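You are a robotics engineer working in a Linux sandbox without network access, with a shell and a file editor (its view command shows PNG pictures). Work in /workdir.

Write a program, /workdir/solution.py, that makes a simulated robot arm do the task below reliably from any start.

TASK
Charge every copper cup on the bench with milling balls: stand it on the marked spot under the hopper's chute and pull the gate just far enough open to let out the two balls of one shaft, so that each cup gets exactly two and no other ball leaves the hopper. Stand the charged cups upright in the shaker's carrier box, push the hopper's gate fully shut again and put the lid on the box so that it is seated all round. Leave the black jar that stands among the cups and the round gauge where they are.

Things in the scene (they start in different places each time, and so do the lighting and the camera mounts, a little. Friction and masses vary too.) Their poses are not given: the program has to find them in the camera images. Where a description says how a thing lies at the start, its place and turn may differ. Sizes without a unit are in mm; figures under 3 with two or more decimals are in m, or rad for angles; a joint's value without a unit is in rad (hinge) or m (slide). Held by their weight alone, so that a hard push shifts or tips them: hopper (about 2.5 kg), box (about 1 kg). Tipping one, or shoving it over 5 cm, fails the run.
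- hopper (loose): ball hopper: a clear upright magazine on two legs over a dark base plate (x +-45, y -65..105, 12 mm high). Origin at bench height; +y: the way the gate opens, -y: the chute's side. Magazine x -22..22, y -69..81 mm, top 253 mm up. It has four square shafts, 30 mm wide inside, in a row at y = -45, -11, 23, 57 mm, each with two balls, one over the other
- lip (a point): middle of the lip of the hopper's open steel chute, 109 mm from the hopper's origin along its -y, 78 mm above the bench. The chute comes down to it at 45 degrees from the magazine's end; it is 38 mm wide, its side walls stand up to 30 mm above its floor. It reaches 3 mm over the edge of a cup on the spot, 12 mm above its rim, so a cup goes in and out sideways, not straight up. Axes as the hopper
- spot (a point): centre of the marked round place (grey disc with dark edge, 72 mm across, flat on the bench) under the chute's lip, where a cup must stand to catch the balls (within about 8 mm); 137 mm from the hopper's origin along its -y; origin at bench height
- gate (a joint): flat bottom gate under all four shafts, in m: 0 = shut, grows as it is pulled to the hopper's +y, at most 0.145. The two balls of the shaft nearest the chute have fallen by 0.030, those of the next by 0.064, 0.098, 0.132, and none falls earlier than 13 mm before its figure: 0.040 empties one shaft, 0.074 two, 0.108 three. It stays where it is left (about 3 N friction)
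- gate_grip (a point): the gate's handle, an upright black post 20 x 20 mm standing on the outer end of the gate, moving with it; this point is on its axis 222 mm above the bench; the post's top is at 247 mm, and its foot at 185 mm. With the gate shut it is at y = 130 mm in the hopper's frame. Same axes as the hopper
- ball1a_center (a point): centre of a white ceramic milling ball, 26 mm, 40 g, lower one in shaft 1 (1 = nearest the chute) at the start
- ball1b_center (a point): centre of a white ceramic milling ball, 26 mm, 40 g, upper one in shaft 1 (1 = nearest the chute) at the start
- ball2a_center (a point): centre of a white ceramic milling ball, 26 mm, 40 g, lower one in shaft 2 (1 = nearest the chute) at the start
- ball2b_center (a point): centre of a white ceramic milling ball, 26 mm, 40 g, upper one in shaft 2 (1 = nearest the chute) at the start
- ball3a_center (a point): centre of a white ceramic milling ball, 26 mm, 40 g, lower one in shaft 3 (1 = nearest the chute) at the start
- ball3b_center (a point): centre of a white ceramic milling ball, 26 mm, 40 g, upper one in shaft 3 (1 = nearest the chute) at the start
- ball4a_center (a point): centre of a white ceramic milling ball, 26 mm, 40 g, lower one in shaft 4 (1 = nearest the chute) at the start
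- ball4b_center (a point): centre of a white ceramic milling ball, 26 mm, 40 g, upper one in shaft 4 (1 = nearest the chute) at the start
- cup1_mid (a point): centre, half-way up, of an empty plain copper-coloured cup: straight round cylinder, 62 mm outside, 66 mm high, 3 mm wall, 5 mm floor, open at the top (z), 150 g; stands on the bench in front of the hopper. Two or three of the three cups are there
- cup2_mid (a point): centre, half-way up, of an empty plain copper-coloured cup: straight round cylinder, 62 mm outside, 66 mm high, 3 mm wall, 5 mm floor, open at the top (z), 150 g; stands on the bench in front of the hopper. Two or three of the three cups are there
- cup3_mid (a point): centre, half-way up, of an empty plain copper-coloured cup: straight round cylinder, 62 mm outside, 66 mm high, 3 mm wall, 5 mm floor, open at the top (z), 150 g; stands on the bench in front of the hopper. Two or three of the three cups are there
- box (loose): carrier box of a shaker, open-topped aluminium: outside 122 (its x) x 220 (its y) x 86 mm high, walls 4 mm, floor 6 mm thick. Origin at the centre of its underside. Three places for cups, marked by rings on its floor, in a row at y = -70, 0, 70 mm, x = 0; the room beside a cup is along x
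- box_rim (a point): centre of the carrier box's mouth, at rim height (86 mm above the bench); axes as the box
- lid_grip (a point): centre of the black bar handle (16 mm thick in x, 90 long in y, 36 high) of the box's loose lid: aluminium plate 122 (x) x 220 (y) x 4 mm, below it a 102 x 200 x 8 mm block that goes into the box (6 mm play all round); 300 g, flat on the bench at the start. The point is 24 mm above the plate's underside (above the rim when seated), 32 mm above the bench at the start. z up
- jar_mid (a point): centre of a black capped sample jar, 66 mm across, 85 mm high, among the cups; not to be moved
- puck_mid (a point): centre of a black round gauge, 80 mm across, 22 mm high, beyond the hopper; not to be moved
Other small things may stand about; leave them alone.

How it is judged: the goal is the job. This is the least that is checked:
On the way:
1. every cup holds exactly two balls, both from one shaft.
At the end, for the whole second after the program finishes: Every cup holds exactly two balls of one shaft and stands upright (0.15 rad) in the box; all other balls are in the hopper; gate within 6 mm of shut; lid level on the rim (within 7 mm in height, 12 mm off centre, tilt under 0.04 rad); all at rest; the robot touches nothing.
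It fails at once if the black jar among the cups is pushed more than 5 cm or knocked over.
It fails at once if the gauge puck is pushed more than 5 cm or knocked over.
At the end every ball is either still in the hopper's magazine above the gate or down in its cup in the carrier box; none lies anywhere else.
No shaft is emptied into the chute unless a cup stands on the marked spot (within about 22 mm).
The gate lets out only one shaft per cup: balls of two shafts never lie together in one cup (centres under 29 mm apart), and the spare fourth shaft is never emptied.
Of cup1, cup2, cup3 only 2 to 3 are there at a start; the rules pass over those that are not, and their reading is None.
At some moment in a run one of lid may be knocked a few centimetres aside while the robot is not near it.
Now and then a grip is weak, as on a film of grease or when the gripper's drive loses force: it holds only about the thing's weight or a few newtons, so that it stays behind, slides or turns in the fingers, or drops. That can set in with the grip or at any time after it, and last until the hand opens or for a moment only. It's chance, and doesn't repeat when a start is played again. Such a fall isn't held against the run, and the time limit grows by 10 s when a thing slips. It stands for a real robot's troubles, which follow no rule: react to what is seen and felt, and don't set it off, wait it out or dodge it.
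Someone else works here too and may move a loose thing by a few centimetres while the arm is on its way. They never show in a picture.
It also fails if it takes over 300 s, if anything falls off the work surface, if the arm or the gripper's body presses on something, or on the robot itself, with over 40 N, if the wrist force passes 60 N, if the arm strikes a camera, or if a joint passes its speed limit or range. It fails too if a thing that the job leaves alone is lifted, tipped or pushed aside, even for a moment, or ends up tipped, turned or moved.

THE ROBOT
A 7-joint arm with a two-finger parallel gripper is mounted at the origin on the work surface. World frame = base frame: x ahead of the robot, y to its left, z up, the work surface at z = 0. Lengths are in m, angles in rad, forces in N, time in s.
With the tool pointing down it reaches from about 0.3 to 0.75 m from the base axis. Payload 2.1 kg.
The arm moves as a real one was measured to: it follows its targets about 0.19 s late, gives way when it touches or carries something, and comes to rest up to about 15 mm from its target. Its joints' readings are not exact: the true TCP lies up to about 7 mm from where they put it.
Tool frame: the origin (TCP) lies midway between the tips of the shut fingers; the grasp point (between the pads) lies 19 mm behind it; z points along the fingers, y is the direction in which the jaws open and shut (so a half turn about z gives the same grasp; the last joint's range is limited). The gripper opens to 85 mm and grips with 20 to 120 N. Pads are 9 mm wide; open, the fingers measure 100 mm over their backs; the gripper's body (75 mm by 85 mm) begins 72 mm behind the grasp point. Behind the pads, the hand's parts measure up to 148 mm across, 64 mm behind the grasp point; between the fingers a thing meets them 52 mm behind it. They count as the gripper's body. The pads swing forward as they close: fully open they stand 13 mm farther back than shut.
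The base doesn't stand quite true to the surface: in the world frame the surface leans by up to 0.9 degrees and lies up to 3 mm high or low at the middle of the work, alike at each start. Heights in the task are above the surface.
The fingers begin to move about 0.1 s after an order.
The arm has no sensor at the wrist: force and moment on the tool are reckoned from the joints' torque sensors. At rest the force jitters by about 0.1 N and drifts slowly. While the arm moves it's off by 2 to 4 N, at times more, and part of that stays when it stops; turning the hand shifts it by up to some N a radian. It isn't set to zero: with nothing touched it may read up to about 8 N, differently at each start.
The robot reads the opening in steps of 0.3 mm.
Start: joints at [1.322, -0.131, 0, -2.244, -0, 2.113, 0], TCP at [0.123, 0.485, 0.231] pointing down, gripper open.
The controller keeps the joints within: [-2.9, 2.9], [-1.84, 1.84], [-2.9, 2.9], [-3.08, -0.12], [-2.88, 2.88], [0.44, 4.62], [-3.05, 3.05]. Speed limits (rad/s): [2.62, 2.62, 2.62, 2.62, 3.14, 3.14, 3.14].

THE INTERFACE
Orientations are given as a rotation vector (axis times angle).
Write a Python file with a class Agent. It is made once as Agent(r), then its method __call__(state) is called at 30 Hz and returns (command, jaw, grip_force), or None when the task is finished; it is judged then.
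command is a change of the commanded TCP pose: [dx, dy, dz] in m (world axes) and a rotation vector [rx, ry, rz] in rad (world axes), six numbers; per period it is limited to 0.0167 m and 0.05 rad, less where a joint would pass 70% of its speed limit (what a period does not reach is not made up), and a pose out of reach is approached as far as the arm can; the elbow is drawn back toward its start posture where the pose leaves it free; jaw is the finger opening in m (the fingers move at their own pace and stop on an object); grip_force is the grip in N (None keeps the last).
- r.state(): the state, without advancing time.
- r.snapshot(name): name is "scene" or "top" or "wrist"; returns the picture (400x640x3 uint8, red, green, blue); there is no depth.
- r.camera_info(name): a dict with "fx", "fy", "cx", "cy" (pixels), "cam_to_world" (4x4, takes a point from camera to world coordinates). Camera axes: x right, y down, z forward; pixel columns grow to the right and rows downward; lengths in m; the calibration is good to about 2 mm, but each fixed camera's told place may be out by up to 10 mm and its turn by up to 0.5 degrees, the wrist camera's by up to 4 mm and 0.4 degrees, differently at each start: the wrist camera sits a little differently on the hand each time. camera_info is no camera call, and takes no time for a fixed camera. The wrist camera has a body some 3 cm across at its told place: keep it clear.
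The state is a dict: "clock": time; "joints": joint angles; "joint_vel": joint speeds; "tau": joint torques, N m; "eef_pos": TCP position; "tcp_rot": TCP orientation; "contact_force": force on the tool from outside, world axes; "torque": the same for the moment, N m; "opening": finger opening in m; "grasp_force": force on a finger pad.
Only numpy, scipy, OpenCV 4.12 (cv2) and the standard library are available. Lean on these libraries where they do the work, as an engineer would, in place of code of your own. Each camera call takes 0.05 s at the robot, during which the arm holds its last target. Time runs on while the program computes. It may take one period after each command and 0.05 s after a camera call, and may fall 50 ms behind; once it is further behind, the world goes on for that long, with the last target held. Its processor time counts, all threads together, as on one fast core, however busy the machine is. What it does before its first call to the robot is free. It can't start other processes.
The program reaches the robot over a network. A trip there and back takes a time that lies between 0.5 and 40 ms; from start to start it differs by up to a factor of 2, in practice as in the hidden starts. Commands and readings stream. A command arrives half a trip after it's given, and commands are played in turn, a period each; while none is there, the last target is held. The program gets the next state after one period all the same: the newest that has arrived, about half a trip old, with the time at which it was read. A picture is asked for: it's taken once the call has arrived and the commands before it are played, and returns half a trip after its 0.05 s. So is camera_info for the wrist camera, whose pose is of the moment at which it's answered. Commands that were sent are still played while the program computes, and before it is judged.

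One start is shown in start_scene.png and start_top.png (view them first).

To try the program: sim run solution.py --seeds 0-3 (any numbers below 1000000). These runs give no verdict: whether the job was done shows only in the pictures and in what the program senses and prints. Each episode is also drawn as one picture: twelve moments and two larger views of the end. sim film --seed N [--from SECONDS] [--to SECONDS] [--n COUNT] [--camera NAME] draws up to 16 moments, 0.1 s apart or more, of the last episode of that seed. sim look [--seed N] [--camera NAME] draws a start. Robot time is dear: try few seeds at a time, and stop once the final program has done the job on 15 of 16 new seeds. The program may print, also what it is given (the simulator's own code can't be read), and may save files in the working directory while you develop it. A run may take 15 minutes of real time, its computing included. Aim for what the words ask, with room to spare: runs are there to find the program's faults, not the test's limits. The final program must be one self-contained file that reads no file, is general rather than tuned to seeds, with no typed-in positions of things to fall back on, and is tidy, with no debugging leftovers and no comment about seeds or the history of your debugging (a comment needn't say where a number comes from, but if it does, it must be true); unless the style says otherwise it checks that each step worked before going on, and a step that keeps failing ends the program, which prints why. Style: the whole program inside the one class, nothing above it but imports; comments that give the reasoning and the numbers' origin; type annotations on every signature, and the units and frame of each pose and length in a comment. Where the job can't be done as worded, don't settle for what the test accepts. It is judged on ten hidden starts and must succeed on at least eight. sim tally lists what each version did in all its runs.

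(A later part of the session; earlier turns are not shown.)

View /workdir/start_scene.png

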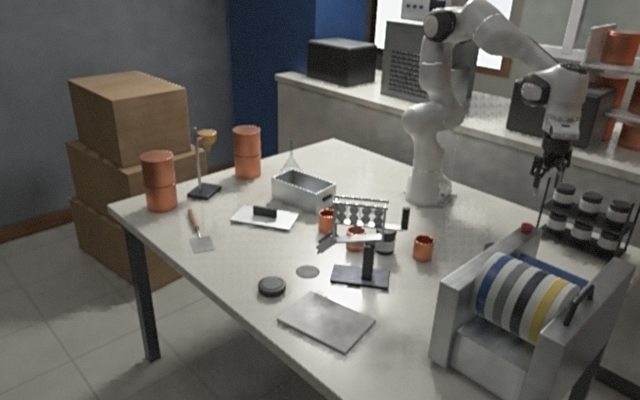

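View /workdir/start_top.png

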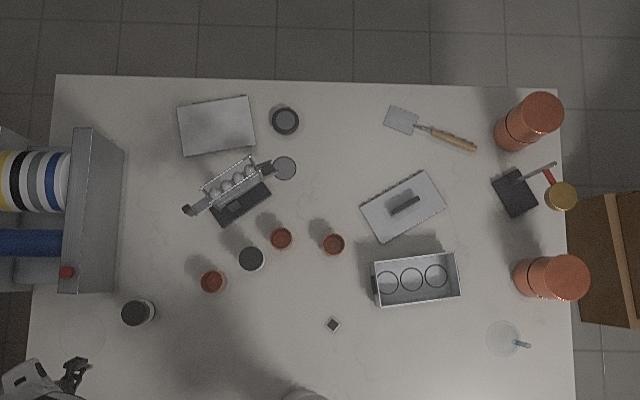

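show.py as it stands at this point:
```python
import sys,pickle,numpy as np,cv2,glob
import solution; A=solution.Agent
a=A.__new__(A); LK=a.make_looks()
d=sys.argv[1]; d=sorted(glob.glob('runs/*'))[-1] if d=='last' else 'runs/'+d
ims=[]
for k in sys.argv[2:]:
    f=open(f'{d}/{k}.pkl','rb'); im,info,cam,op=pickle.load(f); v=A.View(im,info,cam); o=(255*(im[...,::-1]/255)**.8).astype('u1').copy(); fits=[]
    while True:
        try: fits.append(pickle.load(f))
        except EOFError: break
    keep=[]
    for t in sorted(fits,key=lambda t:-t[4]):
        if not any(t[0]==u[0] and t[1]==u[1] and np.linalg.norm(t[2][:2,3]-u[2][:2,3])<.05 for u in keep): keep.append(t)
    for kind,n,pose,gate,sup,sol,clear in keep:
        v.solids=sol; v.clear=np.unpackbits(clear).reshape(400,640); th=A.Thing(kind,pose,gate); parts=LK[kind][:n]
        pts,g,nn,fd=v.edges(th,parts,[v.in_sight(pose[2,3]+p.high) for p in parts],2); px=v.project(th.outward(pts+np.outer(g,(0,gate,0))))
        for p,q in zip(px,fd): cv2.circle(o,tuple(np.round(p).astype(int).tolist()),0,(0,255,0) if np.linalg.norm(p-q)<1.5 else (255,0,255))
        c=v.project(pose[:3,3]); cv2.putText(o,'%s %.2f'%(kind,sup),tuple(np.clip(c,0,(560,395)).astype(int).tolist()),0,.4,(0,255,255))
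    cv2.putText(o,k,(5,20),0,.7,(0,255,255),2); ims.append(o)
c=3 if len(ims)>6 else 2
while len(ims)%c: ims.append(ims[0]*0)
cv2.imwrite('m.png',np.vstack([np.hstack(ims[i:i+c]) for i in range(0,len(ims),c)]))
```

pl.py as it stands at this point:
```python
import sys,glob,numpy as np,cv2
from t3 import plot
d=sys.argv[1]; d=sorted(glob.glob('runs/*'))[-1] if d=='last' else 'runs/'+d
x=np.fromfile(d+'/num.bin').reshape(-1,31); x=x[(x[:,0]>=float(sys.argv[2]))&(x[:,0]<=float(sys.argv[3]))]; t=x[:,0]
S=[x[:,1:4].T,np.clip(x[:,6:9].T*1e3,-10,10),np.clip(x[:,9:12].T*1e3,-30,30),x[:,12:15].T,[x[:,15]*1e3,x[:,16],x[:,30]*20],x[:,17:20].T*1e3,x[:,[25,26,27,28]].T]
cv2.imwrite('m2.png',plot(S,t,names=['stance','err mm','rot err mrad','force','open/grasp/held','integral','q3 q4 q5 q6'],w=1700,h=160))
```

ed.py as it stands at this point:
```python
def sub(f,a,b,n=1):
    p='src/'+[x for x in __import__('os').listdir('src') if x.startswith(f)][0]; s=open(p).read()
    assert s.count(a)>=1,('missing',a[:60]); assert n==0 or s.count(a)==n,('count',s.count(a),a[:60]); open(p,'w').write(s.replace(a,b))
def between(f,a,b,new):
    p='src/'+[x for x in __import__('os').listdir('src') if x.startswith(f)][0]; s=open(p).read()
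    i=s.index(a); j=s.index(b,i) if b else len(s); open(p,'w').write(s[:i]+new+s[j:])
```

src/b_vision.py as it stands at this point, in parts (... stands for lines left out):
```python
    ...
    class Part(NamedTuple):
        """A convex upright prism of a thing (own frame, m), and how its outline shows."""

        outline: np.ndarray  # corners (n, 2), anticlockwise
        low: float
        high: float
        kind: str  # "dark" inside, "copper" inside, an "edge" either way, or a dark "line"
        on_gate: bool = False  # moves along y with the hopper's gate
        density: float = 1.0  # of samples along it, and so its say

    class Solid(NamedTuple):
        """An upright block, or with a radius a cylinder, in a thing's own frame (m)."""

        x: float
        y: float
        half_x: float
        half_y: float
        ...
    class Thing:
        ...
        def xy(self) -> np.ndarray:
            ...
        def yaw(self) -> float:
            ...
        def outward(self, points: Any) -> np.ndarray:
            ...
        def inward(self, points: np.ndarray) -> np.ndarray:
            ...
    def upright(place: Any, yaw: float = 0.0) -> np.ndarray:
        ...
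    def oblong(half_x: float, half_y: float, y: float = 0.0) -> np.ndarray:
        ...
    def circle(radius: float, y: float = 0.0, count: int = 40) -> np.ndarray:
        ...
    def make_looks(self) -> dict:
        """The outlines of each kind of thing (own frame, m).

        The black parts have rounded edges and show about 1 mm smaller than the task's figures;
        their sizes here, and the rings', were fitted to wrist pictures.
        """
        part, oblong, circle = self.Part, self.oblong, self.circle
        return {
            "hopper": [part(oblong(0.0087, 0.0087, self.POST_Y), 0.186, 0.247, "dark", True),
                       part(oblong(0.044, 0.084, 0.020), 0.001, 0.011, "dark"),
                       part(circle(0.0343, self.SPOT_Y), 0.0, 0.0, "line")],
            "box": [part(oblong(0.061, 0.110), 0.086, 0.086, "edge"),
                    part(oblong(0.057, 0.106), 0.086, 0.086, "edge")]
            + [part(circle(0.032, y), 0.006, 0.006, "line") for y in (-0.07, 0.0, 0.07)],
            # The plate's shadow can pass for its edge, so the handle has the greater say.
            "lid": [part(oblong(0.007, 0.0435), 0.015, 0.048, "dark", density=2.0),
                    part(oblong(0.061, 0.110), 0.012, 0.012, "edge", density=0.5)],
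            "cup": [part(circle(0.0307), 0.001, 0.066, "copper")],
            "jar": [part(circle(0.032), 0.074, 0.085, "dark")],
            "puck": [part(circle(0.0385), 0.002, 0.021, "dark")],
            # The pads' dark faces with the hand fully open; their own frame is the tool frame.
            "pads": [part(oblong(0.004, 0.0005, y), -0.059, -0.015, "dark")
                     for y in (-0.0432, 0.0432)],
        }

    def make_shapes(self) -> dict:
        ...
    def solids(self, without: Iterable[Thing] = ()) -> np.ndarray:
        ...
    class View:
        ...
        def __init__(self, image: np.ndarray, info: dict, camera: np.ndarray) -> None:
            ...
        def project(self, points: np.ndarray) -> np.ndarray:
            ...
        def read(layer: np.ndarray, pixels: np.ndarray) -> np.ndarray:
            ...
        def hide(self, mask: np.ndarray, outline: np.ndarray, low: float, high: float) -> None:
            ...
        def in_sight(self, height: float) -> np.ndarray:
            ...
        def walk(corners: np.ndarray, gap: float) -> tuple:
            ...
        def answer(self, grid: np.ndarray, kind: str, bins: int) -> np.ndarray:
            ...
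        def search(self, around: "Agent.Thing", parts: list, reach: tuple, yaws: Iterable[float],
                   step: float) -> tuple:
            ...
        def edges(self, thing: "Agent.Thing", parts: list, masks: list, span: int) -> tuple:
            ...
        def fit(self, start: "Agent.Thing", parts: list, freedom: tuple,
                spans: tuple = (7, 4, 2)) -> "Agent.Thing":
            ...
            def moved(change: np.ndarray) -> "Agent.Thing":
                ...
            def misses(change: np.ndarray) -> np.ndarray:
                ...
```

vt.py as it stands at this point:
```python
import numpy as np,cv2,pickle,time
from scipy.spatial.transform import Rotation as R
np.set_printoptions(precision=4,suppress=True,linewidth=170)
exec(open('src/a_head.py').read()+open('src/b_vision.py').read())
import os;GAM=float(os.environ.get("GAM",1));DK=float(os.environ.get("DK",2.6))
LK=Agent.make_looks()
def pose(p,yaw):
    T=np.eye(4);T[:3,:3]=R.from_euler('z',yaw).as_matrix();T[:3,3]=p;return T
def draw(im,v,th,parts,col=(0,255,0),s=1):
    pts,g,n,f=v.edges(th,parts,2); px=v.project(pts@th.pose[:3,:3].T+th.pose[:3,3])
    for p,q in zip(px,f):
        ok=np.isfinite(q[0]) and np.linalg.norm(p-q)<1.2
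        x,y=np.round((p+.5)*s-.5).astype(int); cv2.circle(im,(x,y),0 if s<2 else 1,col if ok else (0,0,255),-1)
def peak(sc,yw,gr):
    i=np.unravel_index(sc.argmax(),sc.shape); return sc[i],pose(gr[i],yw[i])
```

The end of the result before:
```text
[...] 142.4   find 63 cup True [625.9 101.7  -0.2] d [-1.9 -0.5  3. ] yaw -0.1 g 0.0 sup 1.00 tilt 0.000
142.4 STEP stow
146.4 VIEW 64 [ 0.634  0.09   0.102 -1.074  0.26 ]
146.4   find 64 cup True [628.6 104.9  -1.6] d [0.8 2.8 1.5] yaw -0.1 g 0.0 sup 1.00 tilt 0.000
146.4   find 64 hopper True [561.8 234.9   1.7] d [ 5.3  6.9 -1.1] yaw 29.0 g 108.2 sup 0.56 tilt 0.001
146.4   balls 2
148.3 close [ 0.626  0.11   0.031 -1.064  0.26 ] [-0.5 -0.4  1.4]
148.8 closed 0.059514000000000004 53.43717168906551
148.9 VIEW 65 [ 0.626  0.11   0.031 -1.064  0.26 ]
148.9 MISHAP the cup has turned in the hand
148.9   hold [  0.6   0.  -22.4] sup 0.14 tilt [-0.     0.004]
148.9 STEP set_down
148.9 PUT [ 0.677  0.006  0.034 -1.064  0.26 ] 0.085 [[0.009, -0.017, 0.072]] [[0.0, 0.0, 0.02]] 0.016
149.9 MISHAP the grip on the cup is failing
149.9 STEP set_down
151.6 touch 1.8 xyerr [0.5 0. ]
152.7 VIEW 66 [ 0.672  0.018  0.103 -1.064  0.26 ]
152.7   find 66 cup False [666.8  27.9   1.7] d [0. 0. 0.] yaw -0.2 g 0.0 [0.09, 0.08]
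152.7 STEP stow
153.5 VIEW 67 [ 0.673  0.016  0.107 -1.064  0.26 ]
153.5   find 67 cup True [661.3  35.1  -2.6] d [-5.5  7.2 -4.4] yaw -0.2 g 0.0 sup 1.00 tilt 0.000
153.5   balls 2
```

```bash
cd /workdir && python3 show.py 226877588 65 40 41 47 51 52; head -22 runs/226877588/log.txt | tail -3; awk '$1>9 && $1<15' runs/226877588/log.txt; python3 pl.py 226877588 146 153
```

View /workdir/m.png

View /workdir/m2.png

```text
5.1   find 3 jar True [387.4 -40.    0.3] d [-3.1 -0.7  0.3] yaw -0.0 g 0.0 sup 0.94 tilt 0.000
5.1   find 3 jar False [270.4 428.7   0. ] d [0. 0. 0.] yaw 0.0 g 0.0 [0.0, 0.06]
5.1 VIEW 4 [0.473 0.125 0.36  0.    0.   ]
9.5 VIEW 5 [ 0.489 -0.012  0.105 -1.081  0.26 ]
9.5   find 5 cup True [487.4   7.1  -3.7] d [ 4.7  6.8 -3.8] yaw -0.0 g 0.0 sup 1.00 tilt 0.000
9.5   find 5 cup True [447.6  94.   -3.1] d [ 3.3  5.9 -3.5] yaw 0.0 g 0.0 sup 0.50 tilt 0.000
9.5   find 5 jar True [392.6 -34.4  -2.8] d [ 5.2  5.6 -3.1] yaw -0.0 g 0.0 sup 0.65 tilt 0.000
9.5   balls 0
11.2 close [ 0.485  0.012  0.029 -1.081  0.26 ] [-0.9 -0.2  0.8]
11.7 closed 0.058968000000000007 51.83720773100504
11.9 VIEW 6 [ 0.485  0.012  0.029 -1.081  0.26 ]
11.9   hold [ -2.4  -0.  -19.6] sup 0.50 tilt [-0.001 -0.   ]
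12.8 VIEW 7 [ 0.485  0.012  0.049 -1.081  0.26 ]
12.8   hold [ -3.8  -0.  -21.3] sup 0.99 tilt [-0.     0.003]
12.8 PUT [ 0.485  0.012  0.027 -1.081  0.26 ] 0.085 [[0.009, -0.017, 0.072]] [[0.0, 0.0, 0.02]] 0.0138
14.7 touch 2.3 xyerr [0.9 0.2]
```

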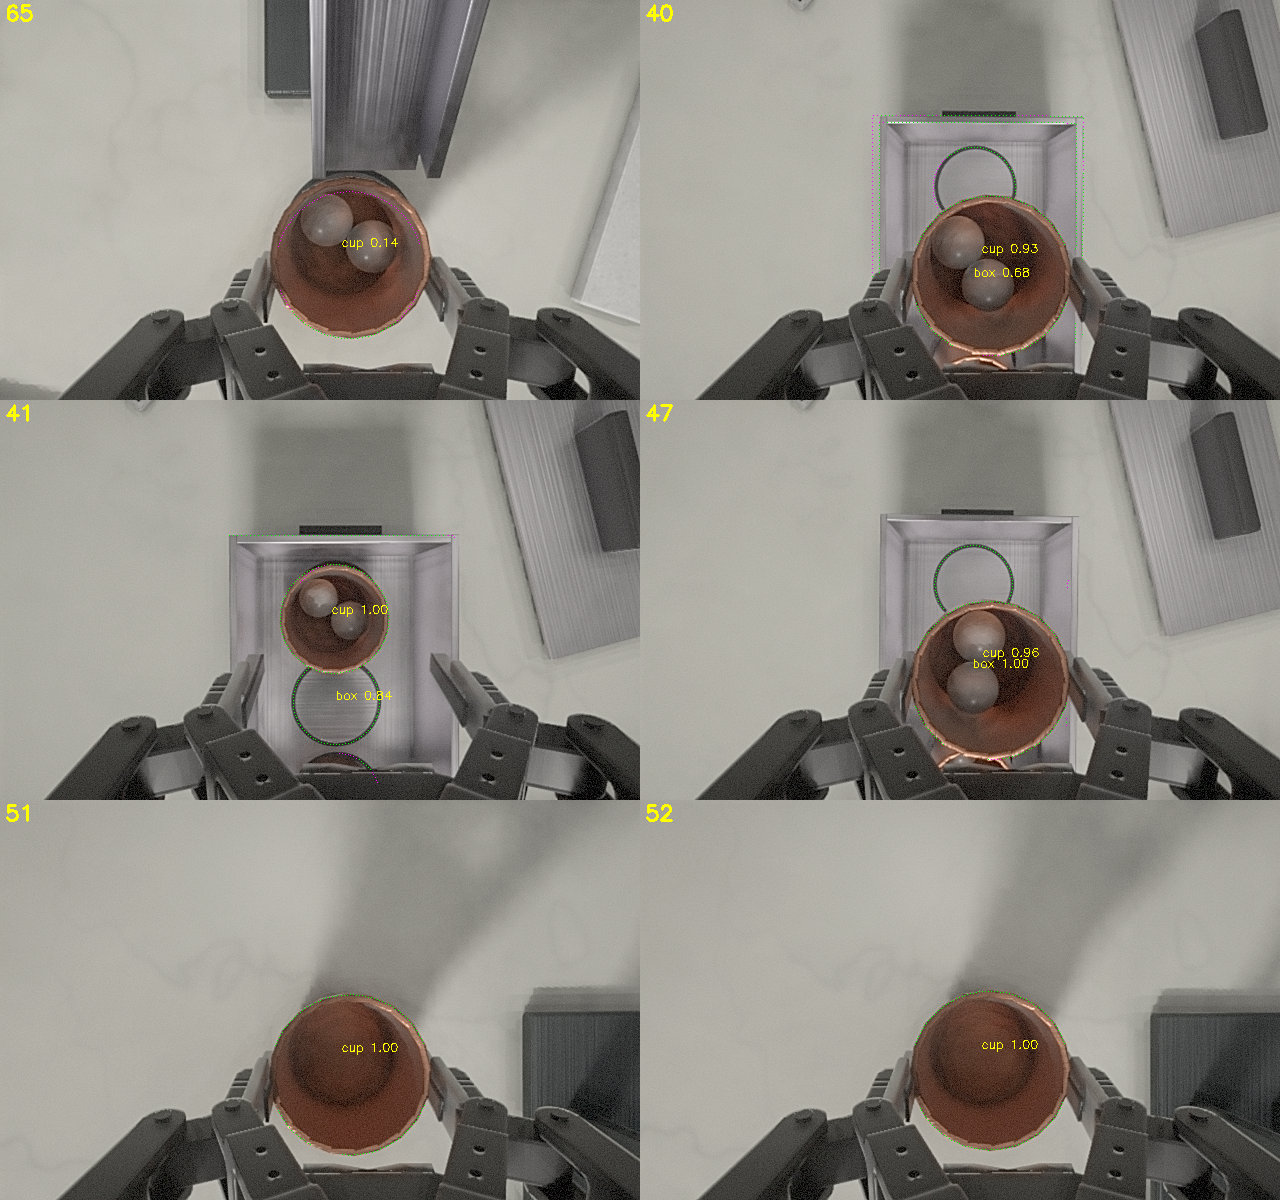

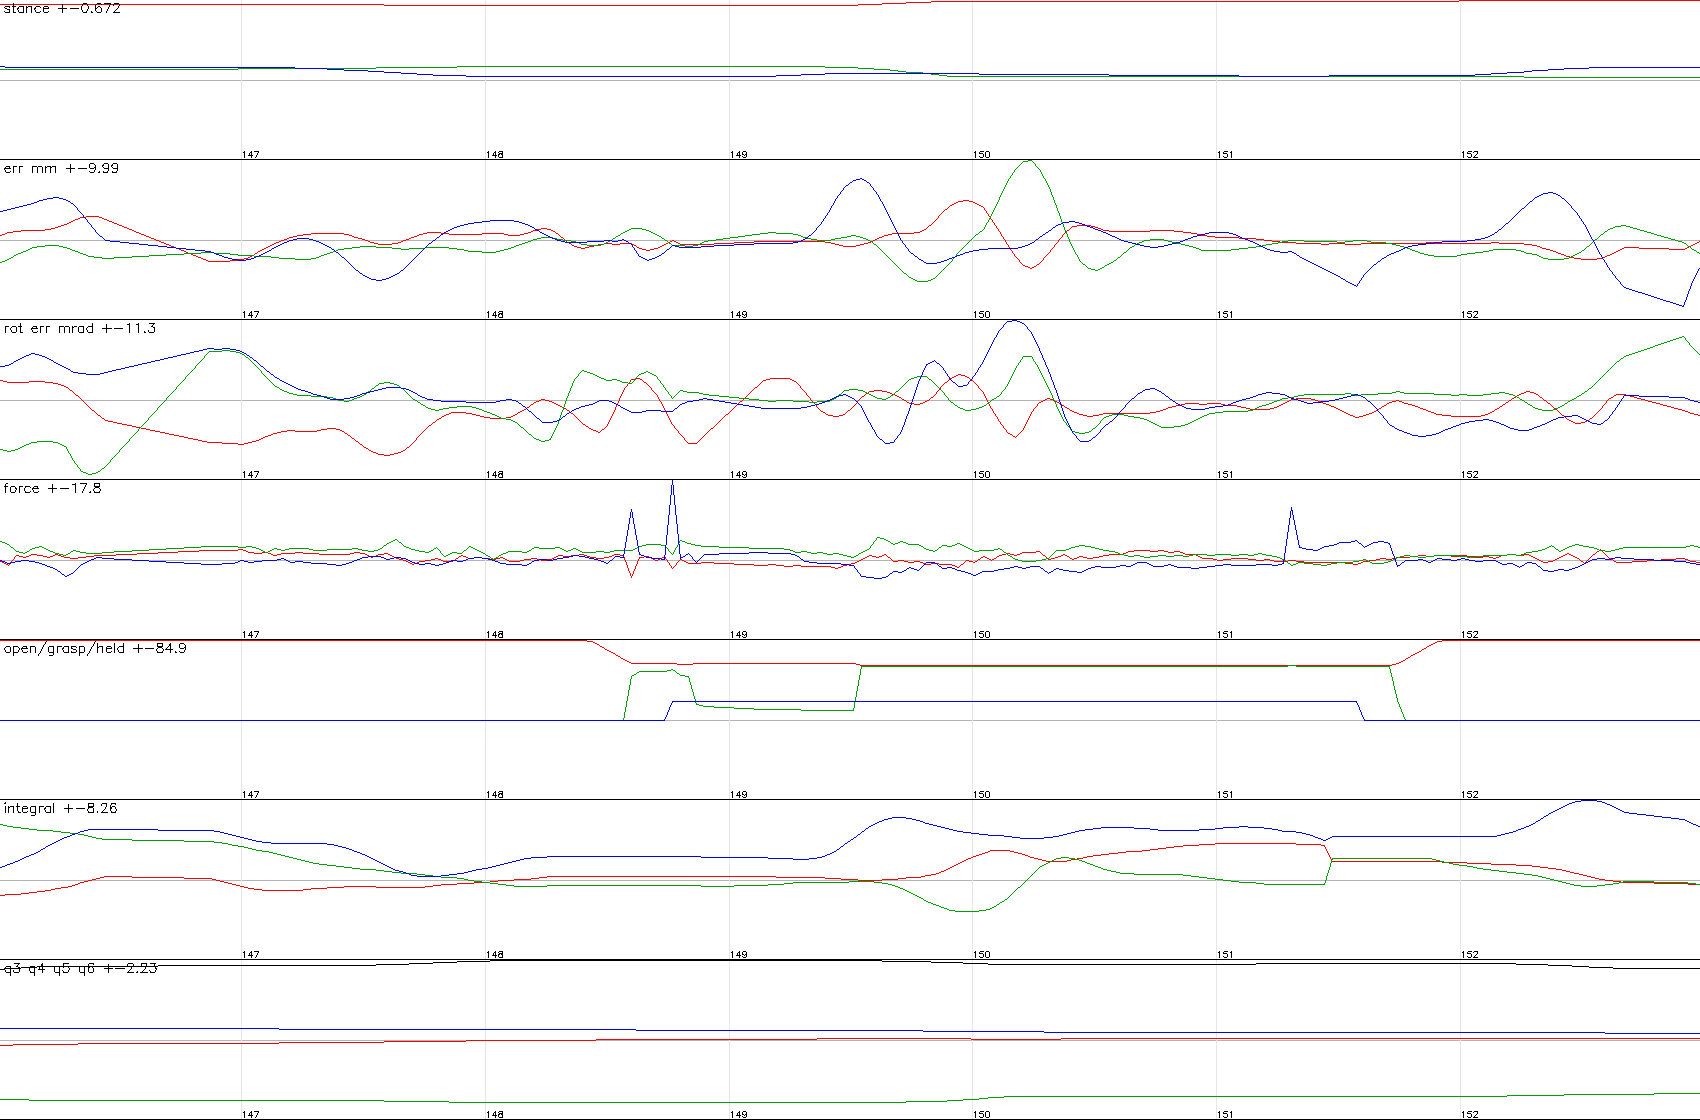

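```bash
cd /workdir && grep -v "find.*\(jar\|puck\)" runs/226877879/log.txt | awk '($1>40 && $1<47) || ($1>88 && $1<140)' | cut -c1-150 | grep -v "lid True"; echo; awk '$1>100' runs/226877811/log.txt | cut -c1-150; cat t12.py
```

```text
40.8 VIEW 18 [ 0.665 -0.097  0.05  -1.22   0.26 ]
40.8   hold [ -3.1   0.2 -17.8] sup 1.00 tilt [0.002 0.009]
40.8 PUT [ 0.665 -0.097  0.034 -1.22   0.26 ] 0.085 [[0.007, -0.018, 0.072]] [[0.0, 0.0, 0.02]] 0.016
43.2 touch 0.1 xyerr [0.4 0. ]
44.3 MISHAP the grip on the cup was weak
44.3 VIEW 19 [ 0.672 -0.116  0.106 -1.22   0.26 ]
44.3   find 19 cup False [665.6 -99.3  -2.8] d [0. 0. 0.] yaw 0.7 g 0.0 [0.0, 0.0]
44.3   find 19 cup True [450.7  92.5  -0.1] d [-0.3 -0.2 -0.4] yaw -0.0 g 0.0 sup 1.00 tilt 0.000
44.3   find 19 cup True [451.3 245.7  -0.1] d [-8.1 -0.5  1. ] yaw 0.0 g 0.0 sup 0.52 tilt 0.000
44.3 STEP stow
45.4 VIEW 20 [ 0.67  -0.112  0.102 -1.22   0.26 ]
45.4   find 20 cup True [ 665.2 -100.5   -2.9] d [-0.4 -1.2 -0. ] yaw 0.7 g 0.0 sup 1.00 tilt 0.000
45.4   balls 2
88.3 closed 0.058695000000000004 53.09503075137684
88.5 VIEW 37 [ 0.667 -0.083  0.03  -1.217  0.26 ]
88.5   hold [ -2.4   0.1 -21.3] sup 1.00 tilt [-0.     0.006]
89.9 VIEW 38 [ 0.678 -0.111  0.05  -1.217  0.26 ]
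89.9   hold [ -2.4   0.1 -21.2] sup 1.00 tilt [-0.003  0.011]
92.5 VIEW 39 [ 0.471 -0.208  0.139 -1.684  0.26 ]
92.5   hold [ -0.6   0.1 -14.7] sup 0.97 tilt [0.007 0.009]
92.5   find 39 box True [ 467.3 -240.2   -2.4] d [-0.5 -1.8  3.4] yaw -6.9 g 0.0 sup 0.88 tilt 0.014
95.2 PUT [ 0.476 -0.169  0.044 -1.691  0.26 ] 0.073 [[-0.002, -0.019, 0.072]] [[0.0, 0.0, 0.02]] 0.0029
97.0 touch -0.5 xyerr [ 0.6 -0.3]
98.2 VIEW 40 [ 0.474 -0.188  0.116 -1.691  0.26 ]
98.2   find 40 box True [ 466.8 -239.    -4.6] d [-0.5  1.2 -2.3] yaw -6.5 g 0.0 sup 0.88 tilt 0.014
98.2   find 40 cup True [ 473.7 -174.7    2. ] d [-2.5 -2.2 -1.2] yaw -26.6 g 0.0 sup 1.00 tilt 0.000
98.2   balls 2
98.2 MISHAP a cup is not on its place in the box
98.2 VIEW 41 [ 0.474 -0.188  0.116 -1.691  0.26 ]
98.2   find 41 cup True [451.8 245.6  -0.1] d [-7.6 -0.7  1. ] yaw 0.0 g 0.0 sup 0.67 tilt 0.000
98.2 STEP stow
100.0 VIEW 42 [ 0.47  -0.179  0.109 -2.264  0.12 ]
100.0   find 42 cup True [ 475.9 -174.8    2.9] d [ 2.2 -0.2  0.9] yaw -26.6 g 0.0 sup 0.65 tilt 0.000
100.0   find 42 box True [ 469.  -239.3   -2.9] d [ 2.2 -0.3  1.7] yaw -6.6 g 0.0 sup 0.88 tilt 0.008
102.6 VIEW 43 [ 0.478 -0.181  0.11  -1.217  0.12 ]
102.6   find 43 cup True [ 475.4 -176.4    3.4] d [-0.5 -1.5  0.5] yaw -26.6 g 0.0 sup 0.63 tilt 0.000
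102.6   find 43 box True [ 468.3 -240.5   -2.7] d [-0.7 -1.2  0.3] yaw -6.6 g 0.0 sup 0.79 tilt 0.002
105.3 VIEW 44 [ 0.471 -0.181  0.11  -2.264  0.12 ]
105.3   find 44 cup True [ 475.7 -175.1    3. ] d [ 0.3  1.2 -0.5] yaw -26.6 g 0.0 sup 0.65 tilt 0.000
105.3   find 44 box True [ 468.9 -239.6   -2.9] d [ 0.6  0.9 -0.3] yaw -6.7 g 0.0 sup 0.89 tilt 0.010
107.7 VIEW 45 [ 0.478 -0.181  0.11  -1.217  0.12 ]
107.7   find 45 cup True [ 475.3 -176.3    3.4] d [-0.4 -1.2  0.4] yaw -26.6 g 0.0 sup 0.64 tilt 0.000
107.7   find 45 box True [ 468.3 -240.5   -2.7] d [-0.6 -0.9  0.2] yaw -6.6 g 0.0 sup 0.81 tilt 0.002
107.7 MISHAP the cup does not stay where it was seen
107.7 VIEW 46 [ 0.478 -0.181  0.11  -1.217  0.12 ]
107.7   find 46 cup True [451.8 245.6  -0.1] d [-7.6 -0.6  1. ] yaw 0.0 g 0.0 sup 0.77 tilt 0.000
107.7 STEP stow
110.2 VIEW 47 [ 0.471 -0.181  0.11  -2.264  0.12 ]
110.2   find 47 cup True [ 475.9 -175.     2.8] d [ 0.6  1.3 -0.5] yaw -26.6 g 0.0 sup 0.66 tilt 0.000
110.2   find 47 box True [ 468.8 -239.6   -3.3] d [ 0.5  0.9 -0.6] yaw -7.1 g 0.0 sup 0.91 tilt 0.015
112.6 VIEW 48 [ 0.478 -0.181  0.109 -1.217  0.12 ]
112.6   find 48 cup True [ 475.3 -176.3    3.5] d [-0.6 -1.3  0.7] yaw -26.6 g 0.0 sup 0.63 tilt 0.000
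112.6   find 48 box True [ 465.6 -240.2    2.3] d [-3.2 -0.6  5.6] yaw -6.7 g 0.0 sup 0.79 tilt 0.013
115.2 VIEW 49 [ 0.467 -0.187  0.109 -2.264  0.26 ]
115.2   find 49 cup True [ 475.7 -173.7    2.8] d [ 0.4  2.6 -0.7] yaw -26.6 g 0.0 sup 1.00 tilt 0.000
115.2   find 49 box True [ 469.  -238.6   -3.2] d [ 3.4  1.7 -5.4] yaw -6.5 g 0.0 sup 0.89 tilt 0.014
117.6 VIEW 50 [ 0.478 -0.179  0.109 -1.217  0.12 ]
117.6   find 50 cup True [ 475.2 -177.     3.7] d [-0.5 -3.4  0.9] yaw -26.6 g 0.0 sup 0.63 tilt 0.000
117.6   find 50 box True [ 468.7 -241.2   -2.5] d [-0.3 -2.6  0.6] yaw -6.2 g 0.0 sup 0.81 tilt 0.005
117.6 MISHAP the cup does not stay where it was seen
117.6 VIEW 51 [ 0.478 -0.179  0.109 -1.217  0.12 ]
117.6   find 51 cup True [451.7 245.5  -0.1] d [-7.7 -0.7  1. ] yaw 0.0 g 0.0 sup 0.60 tilt 0.000
117.6 STEP stow
120.5 VIEW 52 [ 0.471 -0.182  0.11  -2.264  0.12 ]
120.5   find 52 cup True [ 475.8 -175.1    3. ] d [ 0.6  1.9 -0.7] yaw -26.6 g 0.0 sup 0.66 tilt 0.000
120.5   find 52 box True [ 469.  -239.6   -2.8] d [ 0.3  1.6 -0.3] yaw -6.6 g 0.0 sup 0.89 tilt 0.011
122.9 VIEW 53 [ 0.478 -0.181  0.11  -1.217  0.12 ]
122.9   find 53 cup True [ 475.3 -176.3    3.4] d [-0.5 -1.2  0.4] yaw -26.6 g 0.0 sup 0.63 tilt 0.000
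122.9   find 53 box True [ 468.1 -240.3   -5.4] d [-0.9 -0.7 -2.5] yaw -6.7 g 0.0 sup 0.97 tilt 0.009
125.2 VIEW 54 [ 0.471 -0.181  0.11  -2.264  0.12 ]
125.2   find 54 cup True [ 475.8 -175.     2.7] d [ 0.5  1.3 -0.7] yaw -26.6 g 0.0 sup 0.66 tilt 0.000
125.2   find 54 box True [ 468.6 -239.5   -3.4] d [0.6 0.8 2. ] yaw -7.2 g 0.0 sup 0.91 tilt 0.015
127.5 VIEW 55 [ 0.478 -0.181  0.109 -1.217  0.12 ]
127.5   find 55 cup True [ 475.3 -176.4    3.5] d [-0.5 -1.4  0.8] yaw -26.6 g 0.0 sup 0.63 tilt 0.000
127.5   find 55 box True [ 468.3 -240.6   -2.6] d [-0.3 -1.1  0.8] yaw -6.6 g 0.0 sup 0.81 tilt 0.003
127.5 MISHAP the cup does not stay where it was seen
127.5 VIEW 56 [ 0.478 -0.181  0.109 -1.217  0.12 ]
127.5   find 56 cup True [451.6 245.6  -0.1] d [-7.8 -0.6  1. ] yaw 0.0 g 0.0 sup 0.71 tilt 0.000
127.5 STEP stow
130.1 VIEW 57 [ 0.471 -0.181  0.11  -2.264  0.12 ]
130.1   find 57 cup True [ 475.8 -175.     2.7] d [ 0.5  1.4 -0.8] yaw -26.6 g 0.0 sup 0.67 tilt 0.000
130.1   find 57 box True [ 468.6 -239.5   -3.4] d [ 0.3  1.1 -0.8] yaw -7.1 g 0.0 sup 0.89 tilt 0.014
132.5 VIEW 58 [ 0.478 -0.181  0.109 -1.217  0.12 ]
132.5   find 58 cup True [ 475.3 -176.4    3.5] d [-0.5 -1.4  0.9] yaw -26.6 g 0.0 sup 0.63 tilt 0.000
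132.5   find 58 box True [ 465.3 -240.     1.9] d [-3.3 -0.5  5.3] yaw -7.0 g 0.0 sup 0.81 tilt 0.015
135.1 VIEW 59 [ 0.467 -0.187  0.109 -2.264  0.26 ]
135.1   find 59 cup True [ 475.7 -173.6    2.9] d [ 0.4  2.8 -0.6] yaw -26.6 g 0.0 sup 1.00 tilt 0.000
135.1   find 59 box True [ 468.4 -237.    -7.2] d [ 3.1  3.  -9.1] yaw -6.0 g 0.0 sup 0.82 tilt 0.009
135.1   balls 2
137.1 close [ 0.479 -0.169  0.036 -2.264  0.26 ] [1.4 0.5 0.8]
137.5 closed 0.058968000000000007 52.10209420230734
137.7 VIEW 60 [ 0.479 -0.169  0.036 -2.264  0.26 ]
137.7   hold [ -0.2  -0.3 -20.2] sup 0.88 tilt [0.002 0.005]
138.7 VIEW 61 [ 0.479 -0.169  0.056 -2.264  0.26 ]
138.7   hold [ -0.1  -0.2 -20. ] sup 0.93 tilt [0.009 0.005]

102.3 VIEW 39 [ 0.644  0.163  0.289 -0.235  0.   ]
102.3   find 39 hopper True [614.1  34.5   4.3] d [ 0.1 -4.2 -0.6] yaw -13.1 g -0.1 sup 0.76 tilt 0.009
102.3   gate -0.1 [0.0, 0.0, 0.05, 0.05, 0.03, 0.83, 0.24, 0.03, 0.05, 0.01, 0.0]
102.3 VIEW 40 [ 0.644  0.163  0.289 -0.235  0.   ]
102.3   find 40 lid True [ 733.2 -210.7   -0.1] d [-0.6  0.9  1.3] yaw -11.8 g 0.0 sup 0.88 tilt 0.000
102.3 STEP cover
106.1 VIEW 41 [ 0.734 -0.212  0.098 -1.78   0.   ]
106.1   find 41 lid True [ 732.  -209.7   -2.1] d [-1.8  2.  -0.7] yaw -15.0 g 0.0 sup 0.78 tilt 0.011
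107.0 VIEW 42 [ 0.732 -0.21   0.097 -1.832  0.   ]
107.0   find 42 lid True [ 728.6 -211.    -2.5] d [-3.4 -1.4 -0.4] yaw -15.1 g 0.0 sup 0.79 tilt 0.022
108.9 close [ 0.729 -0.211  0.021 -1.835  0.   ] [-0.5 -1.   1.4]
109.5 closed 0.013923000000000001 47.29733937927449
109.6 VIEW 43 [ 0.729 -0.211  0.021 -1.835  0.   ]
109.6 MISHAP the lid has turned in the hand
109.6   hold [ -0.    0.  -15.5] sup 0.26 tilt [-0.    -0.001]
109.6 STEP set_down
109.6 PUT [ 0.72  -0.22   0.025 -1.835  0.   ] 0.05 [[-0.0, -0.0, 0.075]] [[0.0, 0.0, 0.02]] 0.016
112.5 touch -2.8 xyerr [ 0.1 -0. ]
114.0 VIEW 44 [ 0.72  -0.22   0.097 -1.835  0.   ]
114.0   find 44 lid True [ 721.  -217.3   -2.9] d [ 0.9  2.7 -0.1] yaw -15.3 g 0.0 sup 0.78 tilt 0.008
114.0 VIEW 45 [ 0.72  -0.22   0.097 -1.835  0.   ]
114.0   find 45 lid False [ 721.  -217.3   -2.9] d [0. 0. 0.] yaw -15.3 g 0.0 [0.24, 0.22]
114.0 STEP cover
115.0 VIEW 46 [ 0.721 -0.217  0.096 -1.839  0.   ]
115.0   find 46 lid True [ 721.5 -214.3   -1.2] d [0.5 3.  1.7] yaw -15.2 g 0.0 sup 0.75 tilt 0.004
116.6 close [ 0.721 -0.214  0.023 -1.837  0.   ] [-1.   1.   1.5]
117.2 closed 0.013923000000000001 47.786244012459065
117.3 VIEW 47 [ 0.721 -0.214  0.023 -1.837  0.   ]
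117.3   hold [  2.6  -0.4 -12.1] sup 0.72 tilt [-0.006 -0.018]
118.2 VIEW 48 [ 0.721 -0.214  0.043 -1.837  0.   ]
118.2   hold [  1.9  -0.3 -12.3] sup 0.71 tilt [-0.006 -0.013]
120.9 VIEW 49 [ 0.465 -0.254  0.173 -1.48   0.   ]
120.9   hold [  1.9  -0.2 -13. ] sup 0.66 tilt [0.    0.003]
120.9   find 49 box True [ 366.1 -265.2   -2.9] d [ 0.1  0.5 -0.2] yaw 5.5 g 0.0 sup 0.98 tilt 0.004
122.9 PUT [ 0.366 -0.263  0.102 -1.478  0.   ] 0.05 [[0.0, -0.0, 0.075]] [[0.0, 0.0, 0.02]] 0.016
125.6 touch -2.7 xyerr [ 0.3 -0.3]
126.9 VIEW 50 [ 0.366 -0.263  0.174 -1.478  0.   ]
126.9   find 50 lid True [ 360.8 -263.9   71. ] d [-5.8  1.7 -1.5] yaw 5.2 g 0.0 sup 0.79 tilt 0.027
126.9 STEP None
from t11 import *
import re,time
rng=np.random.default_rng(0)
for d in ('226432711','226432813'):
  for l in open(f'runs/{d}/log.txt'):
    m=re.search(r'find (\d+) (hopper|box|lid) True',l)
    if not m or int(m[1])<4: continue
    im,v,th=load(d,m[1],m[2]); cam=v.camera.copy()
    if cam[2,3]>1: continue
    sol=v.solids; a.looks=LK; a.solids=lambda w=(): sol; a.things=[th]; a.box=None; a.in_box=lambda t: t.pose[2,3]>.05; o=''
    for i in range(3):
        v.camera=cam.copy(); v.tcp=(cam@np.array([.011,.116,.146,1]))[:3]; t=A.Thing(th.kind,A.upright(th.pose[:3,3]+rng.normal(0,.005,3),th.yaw+rng.normal(0,.01)),th.gate); a.things=[t]
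        t0=time.process_time(); ok=a.find(v,t); o+=' | %s %.2f g%.1f t%.1f'%((t.pose[:3,3]*1e3).round(1),t.support*ok,t.gate*1e3,t.tilt*57)
    print(m[1],m[2],o,'%.2fs'%(time.process_time()-t0),l.split('sup')[1].strip())
```

```bash
cd /workdir && python3 show.py 226877811 41 42 43 47 49 50; cat t11.py | head -30
```

View /workdir/m.png

```text
import sys,pickle,numpy as np,cv2,glob
import solution; A=solution.Agent
np.set_printoptions(precision=2,suppress=True,linewidth=200)
a=A.__new__(A); LK=a.make_looks()
def load(d,k,kind):
    f=open(f'runs/{d}/{k}.pkl','rb'); im,info,cam,op=pickle.load(f); v=A.View(im,info,cam); fits=[]
    while True:
        try: fits.append(pickle.load(f))
        except EOFError: break
    t=max([t for t in fits if t[0]==kind and t[1]==len(LK[kind])],key=lambda t:t[4]); v.solids=t[5]; v.clear=np.unpackbits(t[6]).reshape(400,640)
    return im,v,A.Thing(kind,t[2],t[3])
def over(im,v,th,parts,box,s=3):
    o=cv2.resize((255*(im[...,::-1]/255)**.8).astype('u1'),None,fx=s,fy=s,interpolation=cv2.INTER_CUBIC)
    pts,g,nn,fd=v.edges(th,parts,[v.in_sight(th.pose[2,3]+p.high) for p in parts],2); px=v.project(th.outward(pts+np.outer(g,(0,th.gate,0))))
    for p,q in zip(px,fd): cv2.circle(o,tuple(np.round((p+.5)*s-.5).astype(int).tolist()),1,(0,255,0) if np.linalg.norm(p-q)<1.5 else (255,0,255),-1)
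    return o[box[1]*s:box[3]*s,box[0]*s:box[2]*s]
if __name__=='__main__':
  o=[]
  for k,kind,b in ((18,'box',(200,0,500,250)),(31,'box',(200,100,500,350)),(32,'box',(200,100,500,350)),(34,'hopper',(50,60,350,310))):
    im,v,th=load('226432711',k,kind); o.append(over(im,v,th,LK[kind],b))
    f=v.fit(th,LK[kind],(.01,.01,.02,.05,.05,.03,.01),(7,5,3,2)); print(k,th.pose[:3,3]*1e3,f.pose[:3,3]*1e3,f.pose[:2,2]*57,f.support,f.gate)
  cv2.imwrite('m.png',np.vstack([np.hstack(o[:2]),np.hstack(o[2:])]))
  rec,log=pickle.load(open('data/q.pkl','rb')); im=[r for r in rec if r[0]=='wrist'][2][1].astype('f4').mean(2)
  for x in (10,60,120,400,440,500,560,630):
    c=im[270:300,x-5:x+5].mean(1); g=np.abs(np.gradient(c)); i=g.argmax(); print(x,270+(g[i-2:i+3]*np.arange(i-2,i+3)).sum()/g[i-2:i+3].sum() if 2<i<27 else None)
```

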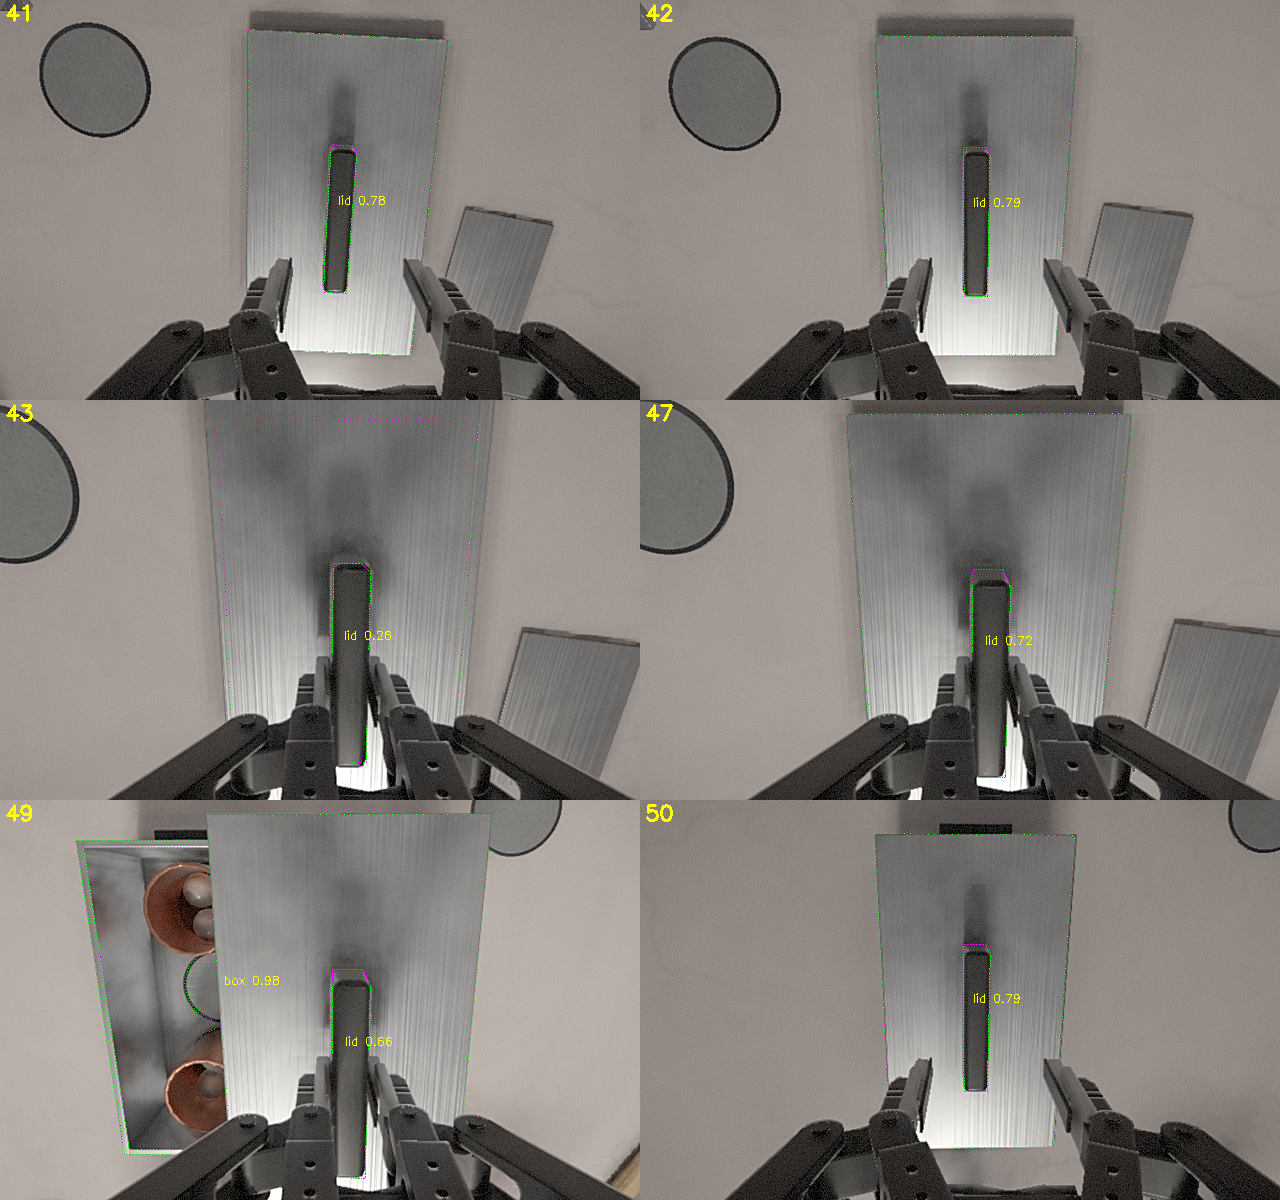

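```bash
cd /workdir && cat > t13.py <<'E'
from t11 import *
import re,time
for d,k in (('226877588',40),('226877588',47),('226877588',41),('226877588',22),('226877879',48),('226877879',39)):
    im,v,th=load(d,k,'box'); v.tcp=np.zeros(3); print(d,k,th.pose[:3,3]*1e3)
    ray=th.pose[:3,3]-v.camera[:3,3]; ray/=ray[2]
    fr=(.005,.005,.005,.015,.015,.03,.004)
    for z in (.01,.005,0,-.005,-.01,-.015):
        s=A.Thing('box',A.upright(th.pose[:3,3]+ray*(z-th.pose[2,3]),th.yaw))
        t0=time.process_time(); f=v.fit(s,LK['box'],fr); t=time.process_time()-t0
        r=v.fit(s,LK['box'][2:],(.005,.005,.01,0,0,0,0),(9,5,2)); g=v.fit(r,LK['box'],fr)
        print('  ',z,(f.pose[:3,3]*1e3).round(1),round(f.support,2),f.pose[:2,2]*57,'| ring',(r.pose[:3,3]*1e3).round(1),round(r.support,2),'->',(g.pose[:3,3]*1e3).round(1),round(g.support,2),g.pose[:2,2]*57,'%.3f'%t)
E
OMP_NUM_THREADS=1 python3 t13.py
```

```text
226877588 40 [ 386.93 -311.92    4.75]
   0.01 [ 386.8 -311.9    4.8] 0.68 [0.18 0.21] | ring [ 388.2 -310.7   -6.5] 1.0 -> [ 388.9 -310.7   -3.7] 0.9 [0.46 0.07] 0.014
   0.005 [ 387.1 -312.     4.5] 0.68 [0.04 0.06] | ring [ 388.2 -310.5   -8.1] 1.0 -> [ 388.6 -309.8  -11. ] 0.75 [-0.49  0.67] 0.013
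   0 [ 387.3 -312.1    4.1] 0.68 [-0.05 -0.18] | ring [ 388.2 -310.4   -8.9] 1.0 -> [ 388.5 -309.8  -11.1] 0.77 [-0.49  0.63] 0.013
   -0.005 [ 388.3 -310.8  -12.7] 0.6 [-0.34 -1.06] | ring [ 388.2 -310.3   -9.5] 1.0 -> [ 388.6 -309.8  -11.1] 0.77 [-0.49  0.65] 0.013
   -0.01 [ 388.3 -310.7  -12.8] 0.61 [-0.37 -1.08] | ring [ 388.2 -310.2  -10.1] 1.0 -> [ 388.5 -309.8  -11.1] 0.77 [-0.49  0.63] 0.013
   -0.015 [ 388.4 -315.5  -15.2] 0.11 [ 0.02 -0.05] | ring [ 388.2 -310.1  -10.7] 1.0 -> [ 388.5 -309.8  -11.1] 0.77 [-0.49  0.62] 0.013
226877588 47 [ 389.03 -309.3    -9.85]
   0.01 [ 387.5 -304.7    4.9] 0.18 [-0.01  0.01] | ring [ 389.  -309.5   -8.4] 0.97 -> [ 389.  -309.3   -9.8] 0.81 [0.02 0.05] 0.013
   0.005 [ 387.2 -308.5    4.8] 0.47 [ 0.29 -0.02] | ring [ 389.  -309.4   -9. ] 0.97 -> [ 388.9 -309.3   -9.7] 0.74 [0.15 0.02] 0.013
   0 [ 389.3 -306.9   -3.3] 0.52 [0.42 0.12] | ring [ 389.  -309.3   -9.5] 1.0 -> [ 388.9 -309.3  -10. ] 0.74 [0.12 0.01] 0.013
   -0.005 [ 389.4 -309.9   -3.5] 0.86 [0.41 0.1 ] | ring [ 389.  -309.3  -10. ] 1.0 -> [ 389.  -309.2  -10.3] 1.0 [0.   0.01] 0.013
   -0.01 [ 389.  -309.2  -10.3] 1.0 [0.   0.01] | ring [ 389.  -309.2  -10.4] 1.0 -> [ 389.  -309.2  -10.5] 1.0 [0. 0.] 0.013
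   -0.015 [ 389. -309.  -12.] 1.0 [-0.01 -0.11] | ring [ 389.  -309.2  -10.8] 1.0 -> [ 389.  -309.2  -10.6] 1.0 [-0.   -0.01] 0.012
226877588 41 [ 386.61 -306.64  -10.2 ]
   0.01 [ 386.7 -300.1    8.3] 0.28 [ 0.14 -0.12] | ring [ 386.1 -305.7   -7.4] 0.69 -> [ 386.5 -306.4   -9.6] 0.81 [-0.01  0.15] 0.013
   0.005 [ 385.1 -303.     0.8] 0.51 [ 0.43 -0.7 ] | ring [ 386.1 -305.8   -7.7] 0.8 -> [ 386.5 -306.4   -9.4] 0.83 [-0.02  0.08] 0.013
   0 [ 385.1 -303.     0.7] 0.52 [ 0.42 -0.68] | ring [ 386.7 -307.   -11. ] 0.7 -> [ 386.6 -306.7  -10.3] 0.83 [-0.01  0.44] 0.013
   -0.005 [ 386.5 -306.3   -9.2] 0.51 [0.02 0.02] | ring [ 386.7 -307.1  -11.4] 0.68 -> [ 386.6 -306.7  -10.4] 0.83 [-0.01  0.46] 0.013
   -0.01 [ 386.6 -306.6  -10.2] 0.83 [-0.01  0.37] | ring [ 386.7 -307.2  -11.6] 0.68 -> [ 386.6 -306.8  -10.6] 0.73 [0.   0.44] 0.014
   -0.015 [ 386.7 -307.   -11.3] 0.81 [0.04 0.54] | ring [ 386.7 -307.4  -12.1] 0.7 -> [ 386.7 -307.   -11.4] 0.78 [0.12 0.29] 0.013
226877588 22 [ 387.69 -309.23   -4.65]
   0.01 [ 385.7 -310.3    4.4] 0.42 [ 0.45 -0.01] | ring [ 387.2 -308.7   -8.1] 1.0 -> [ 387.4 -308.6   -8.7] 0.73 [ 0.02 -0.12] 0.013
   0.005 [ 386.5 -312.4    3.9] 0.58 [-0.15 -0.3 ] | ring [ 387.2 -308.5   -8.7] 1.0 -> [ 387.5 -308.5   -8.7] 0.89 [ 0.32 -0.16] 0.013
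   0 [ 387.7 -309.2   -4.6] 0.88 [0.63 0.23] | ring [ 387.2 -308.4   -9.2] 1.0 -> [ 387.5 -308.5   -8.8] 0.92 [ 0.32 -0.18] 0.013
   -0.005 [ 387.5 -309.1   -6.8] 0.92 [ 0.43 -0.07] | ring [ 387.2 -308.3   -9.6] 1.0 -> [ 387.3 -308.5   -8.9] 0.93 [ 0.02 -0.18] 0.013
   -0.01 [ 387.3 -308.5   -8.9] 0.87 [ 0.02 -0.19] | ring [ 387.2 -308.2  -10. ] 1.0 -> [ 387.3 -308.5   -9.1] 0.91 [ 0.02 -0.19] 0.013
   -0.015 [ 387.1 -308.   -11.5] 1.0 [ 0.05 -0.33] | ring [ 387.3 -308.2  -10.3] 1.0 -> [ 387.3 -308.5   -9. ] 0.92 [ 0.02 -0.21] 0.013
226877879 48 [ 466.74 -241.04    2.59]
   0.01 [ 466.8 -241.     8.2] 0.75 [-0.12  0.27] | ring [ 467.6 -241.2   -4.2] 0.67 -> [ 468.2 -240.8   -2.6] 0.79 [0.03 0.12] 0.013
   0.005 [ 466.8 -241.1    2.6] 0.79 [-0.63  0.47] | ring [ 467.6 -241.2   -4.2] 0.67 -> [ 468.2 -240.8   -2.6] 0.8 [0.03 0.12] 0.015
   0 [ 468.2 -240.8   -2.5] 0.79 [0.07 0.13] | ring [ 467.6 -241.3   -4.3] 0.67 -> [ 468.2 -240.8   -2.6] 0.79 [0.03 0.12] 0.013
   -0.005 [ 467.6 -242.    -5.1] 0.76 [ 0.27 -1.68] | ring [ 467.6 -241.3   -4.4] 0.86 -> [ 468.2 -240.8   -2.6] 0.79 [0.03 0.12] 0.015
   -0.01 [ 467.7 -243.7   -9. ] 0.61 [-0.24 -0.47] | ring [ 467.6 -241.3   -4.5] 0.86 -> [ 468.2 -240.8   -2.6] 0.79 [0.03 0.12] 0.013
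   -0.015 [ 467.8 -244.4  -10.6] 0.65 [-0.36 -0.  ] | ring [ 467.6 -241.4   -4.7] 0.86 -> [ 468.2 -240.8   -2.6] 0.79 [0.03 0.12] 0.022
226877879 39 [ 465.41 -240.78   -2.19]
   0.01 [ 466.4 -239.3   11. ] 0.45 [-0.79 -0.17] | ring [ 465.3 -240.4   -5.2] 1.0 -> [ 465.7 -240.7   -2.5] 0.87 [0.63 0.14] 0.013
   0.005 [ 464.1 -241.3    5.7] 0.67 [0.2  0.39] | ring [ 465.3 -240.1   -7.3] 1.0 -> [ 465.4 -239.6   -9.9] 0.73 [-0.33  0.59] 0.012
   0 [ 465.5 -240.8   -2.3] 0.88 [0.75 0.21] | ring [ 465.4 -240.    -8. ] 1.0 -> [ 465.4 -239.6   -9.9] 0.73 [-0.33  0.65] 0.013
   -0.005 [ 465.7 -240.7   -2.5] 0.85 [0.63 0.12] | ring [ 465.4 -240.    -8.7] 1.0 -> [ 465.4 -239.6   -9.9] 0.73 [-0.33  0.66] 0.012
   -0.01 [ 465.5 -240.4  -11.6] 0.62 [-0.55 -1.  ] | ring [ 465.4 -239.9   -9.2] 1.0 -> [ 465.4 -239.6   -9.9] 0.73 [-0.34  0.65] 0.013
   -0.015 [ 464.7 -239.6  -11.7] 0.57 [-0.15 -0.41] | ring [ 465.4 -239.8   -9.8] 1.0 -> [ 465.5 -239.6  -10.1] 0.73 [-0.36  0.47] 0.013
```

```bash
cd /workdir && cat > p1.py <<'E'
from ed import *
# tapered handle
sub('a','''        density: float = 1.0  # of samples along it, and so its say
''','''        density: float = 1.0  # of samples along it, and so its say
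        foot: float = 1.0  # its length along y at the low end, as a share of that at the top
''')
sub('b','''            # The plate's shadow can pass for its edge, so the handle has the greater say.
            "lid": [part(oblong(0.007, 0.0435), 0.015, 0.048, "dark", density=2.0),''','''            # The plate's shadow can pass for its edge, so the handle has the greater say. From
            # steeply above, the handle's ends mirror the plate; the short foot leaves them out.
            "lid": [part(oblong(0.007, 0.0435), 0.015, 0.048, "dark", density=2.0, foot=0.8),''') if 'The plate\'s shadow' in open('src/b_vision.py').read() else sub('a','''            # The plate's shadow can pass for its edge, so the handle has the greater say.
            "lid": [part(oblong(0.007, 0.0435), 0.015, 0.048, "dark", density=2.0),''','''            # The plate's shadow can pass for its edge, so the handle has the greater say. From
            # steeply above, the handle's ends mirror the plate; the short foot leaves them out.
            "lid": [part(oblong(0.007, 0.0435), 0.015, 0.048, "dark", density=2.0, foot=0.8),''')
E
head -50 src/a_head.py | tail -8; grep -n "density: float" src/*; grep -n "plate's shadow" src/*
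```

```text
    SCANT = 0.002  # m of clearance, below which a move is not made

    class Mishap(Exception):
        """A step went wrong in a way that looking again and retrying may mend."""

    class Failure(Exception):
        """The job cannot be carried on."""

src/b_vision.py:11:        density: float = 1.0  # of samples along it, and so its say
src/b_vision.py:88:            # The plate's shadow can pass for its edge, so the handle has the greater say.
```

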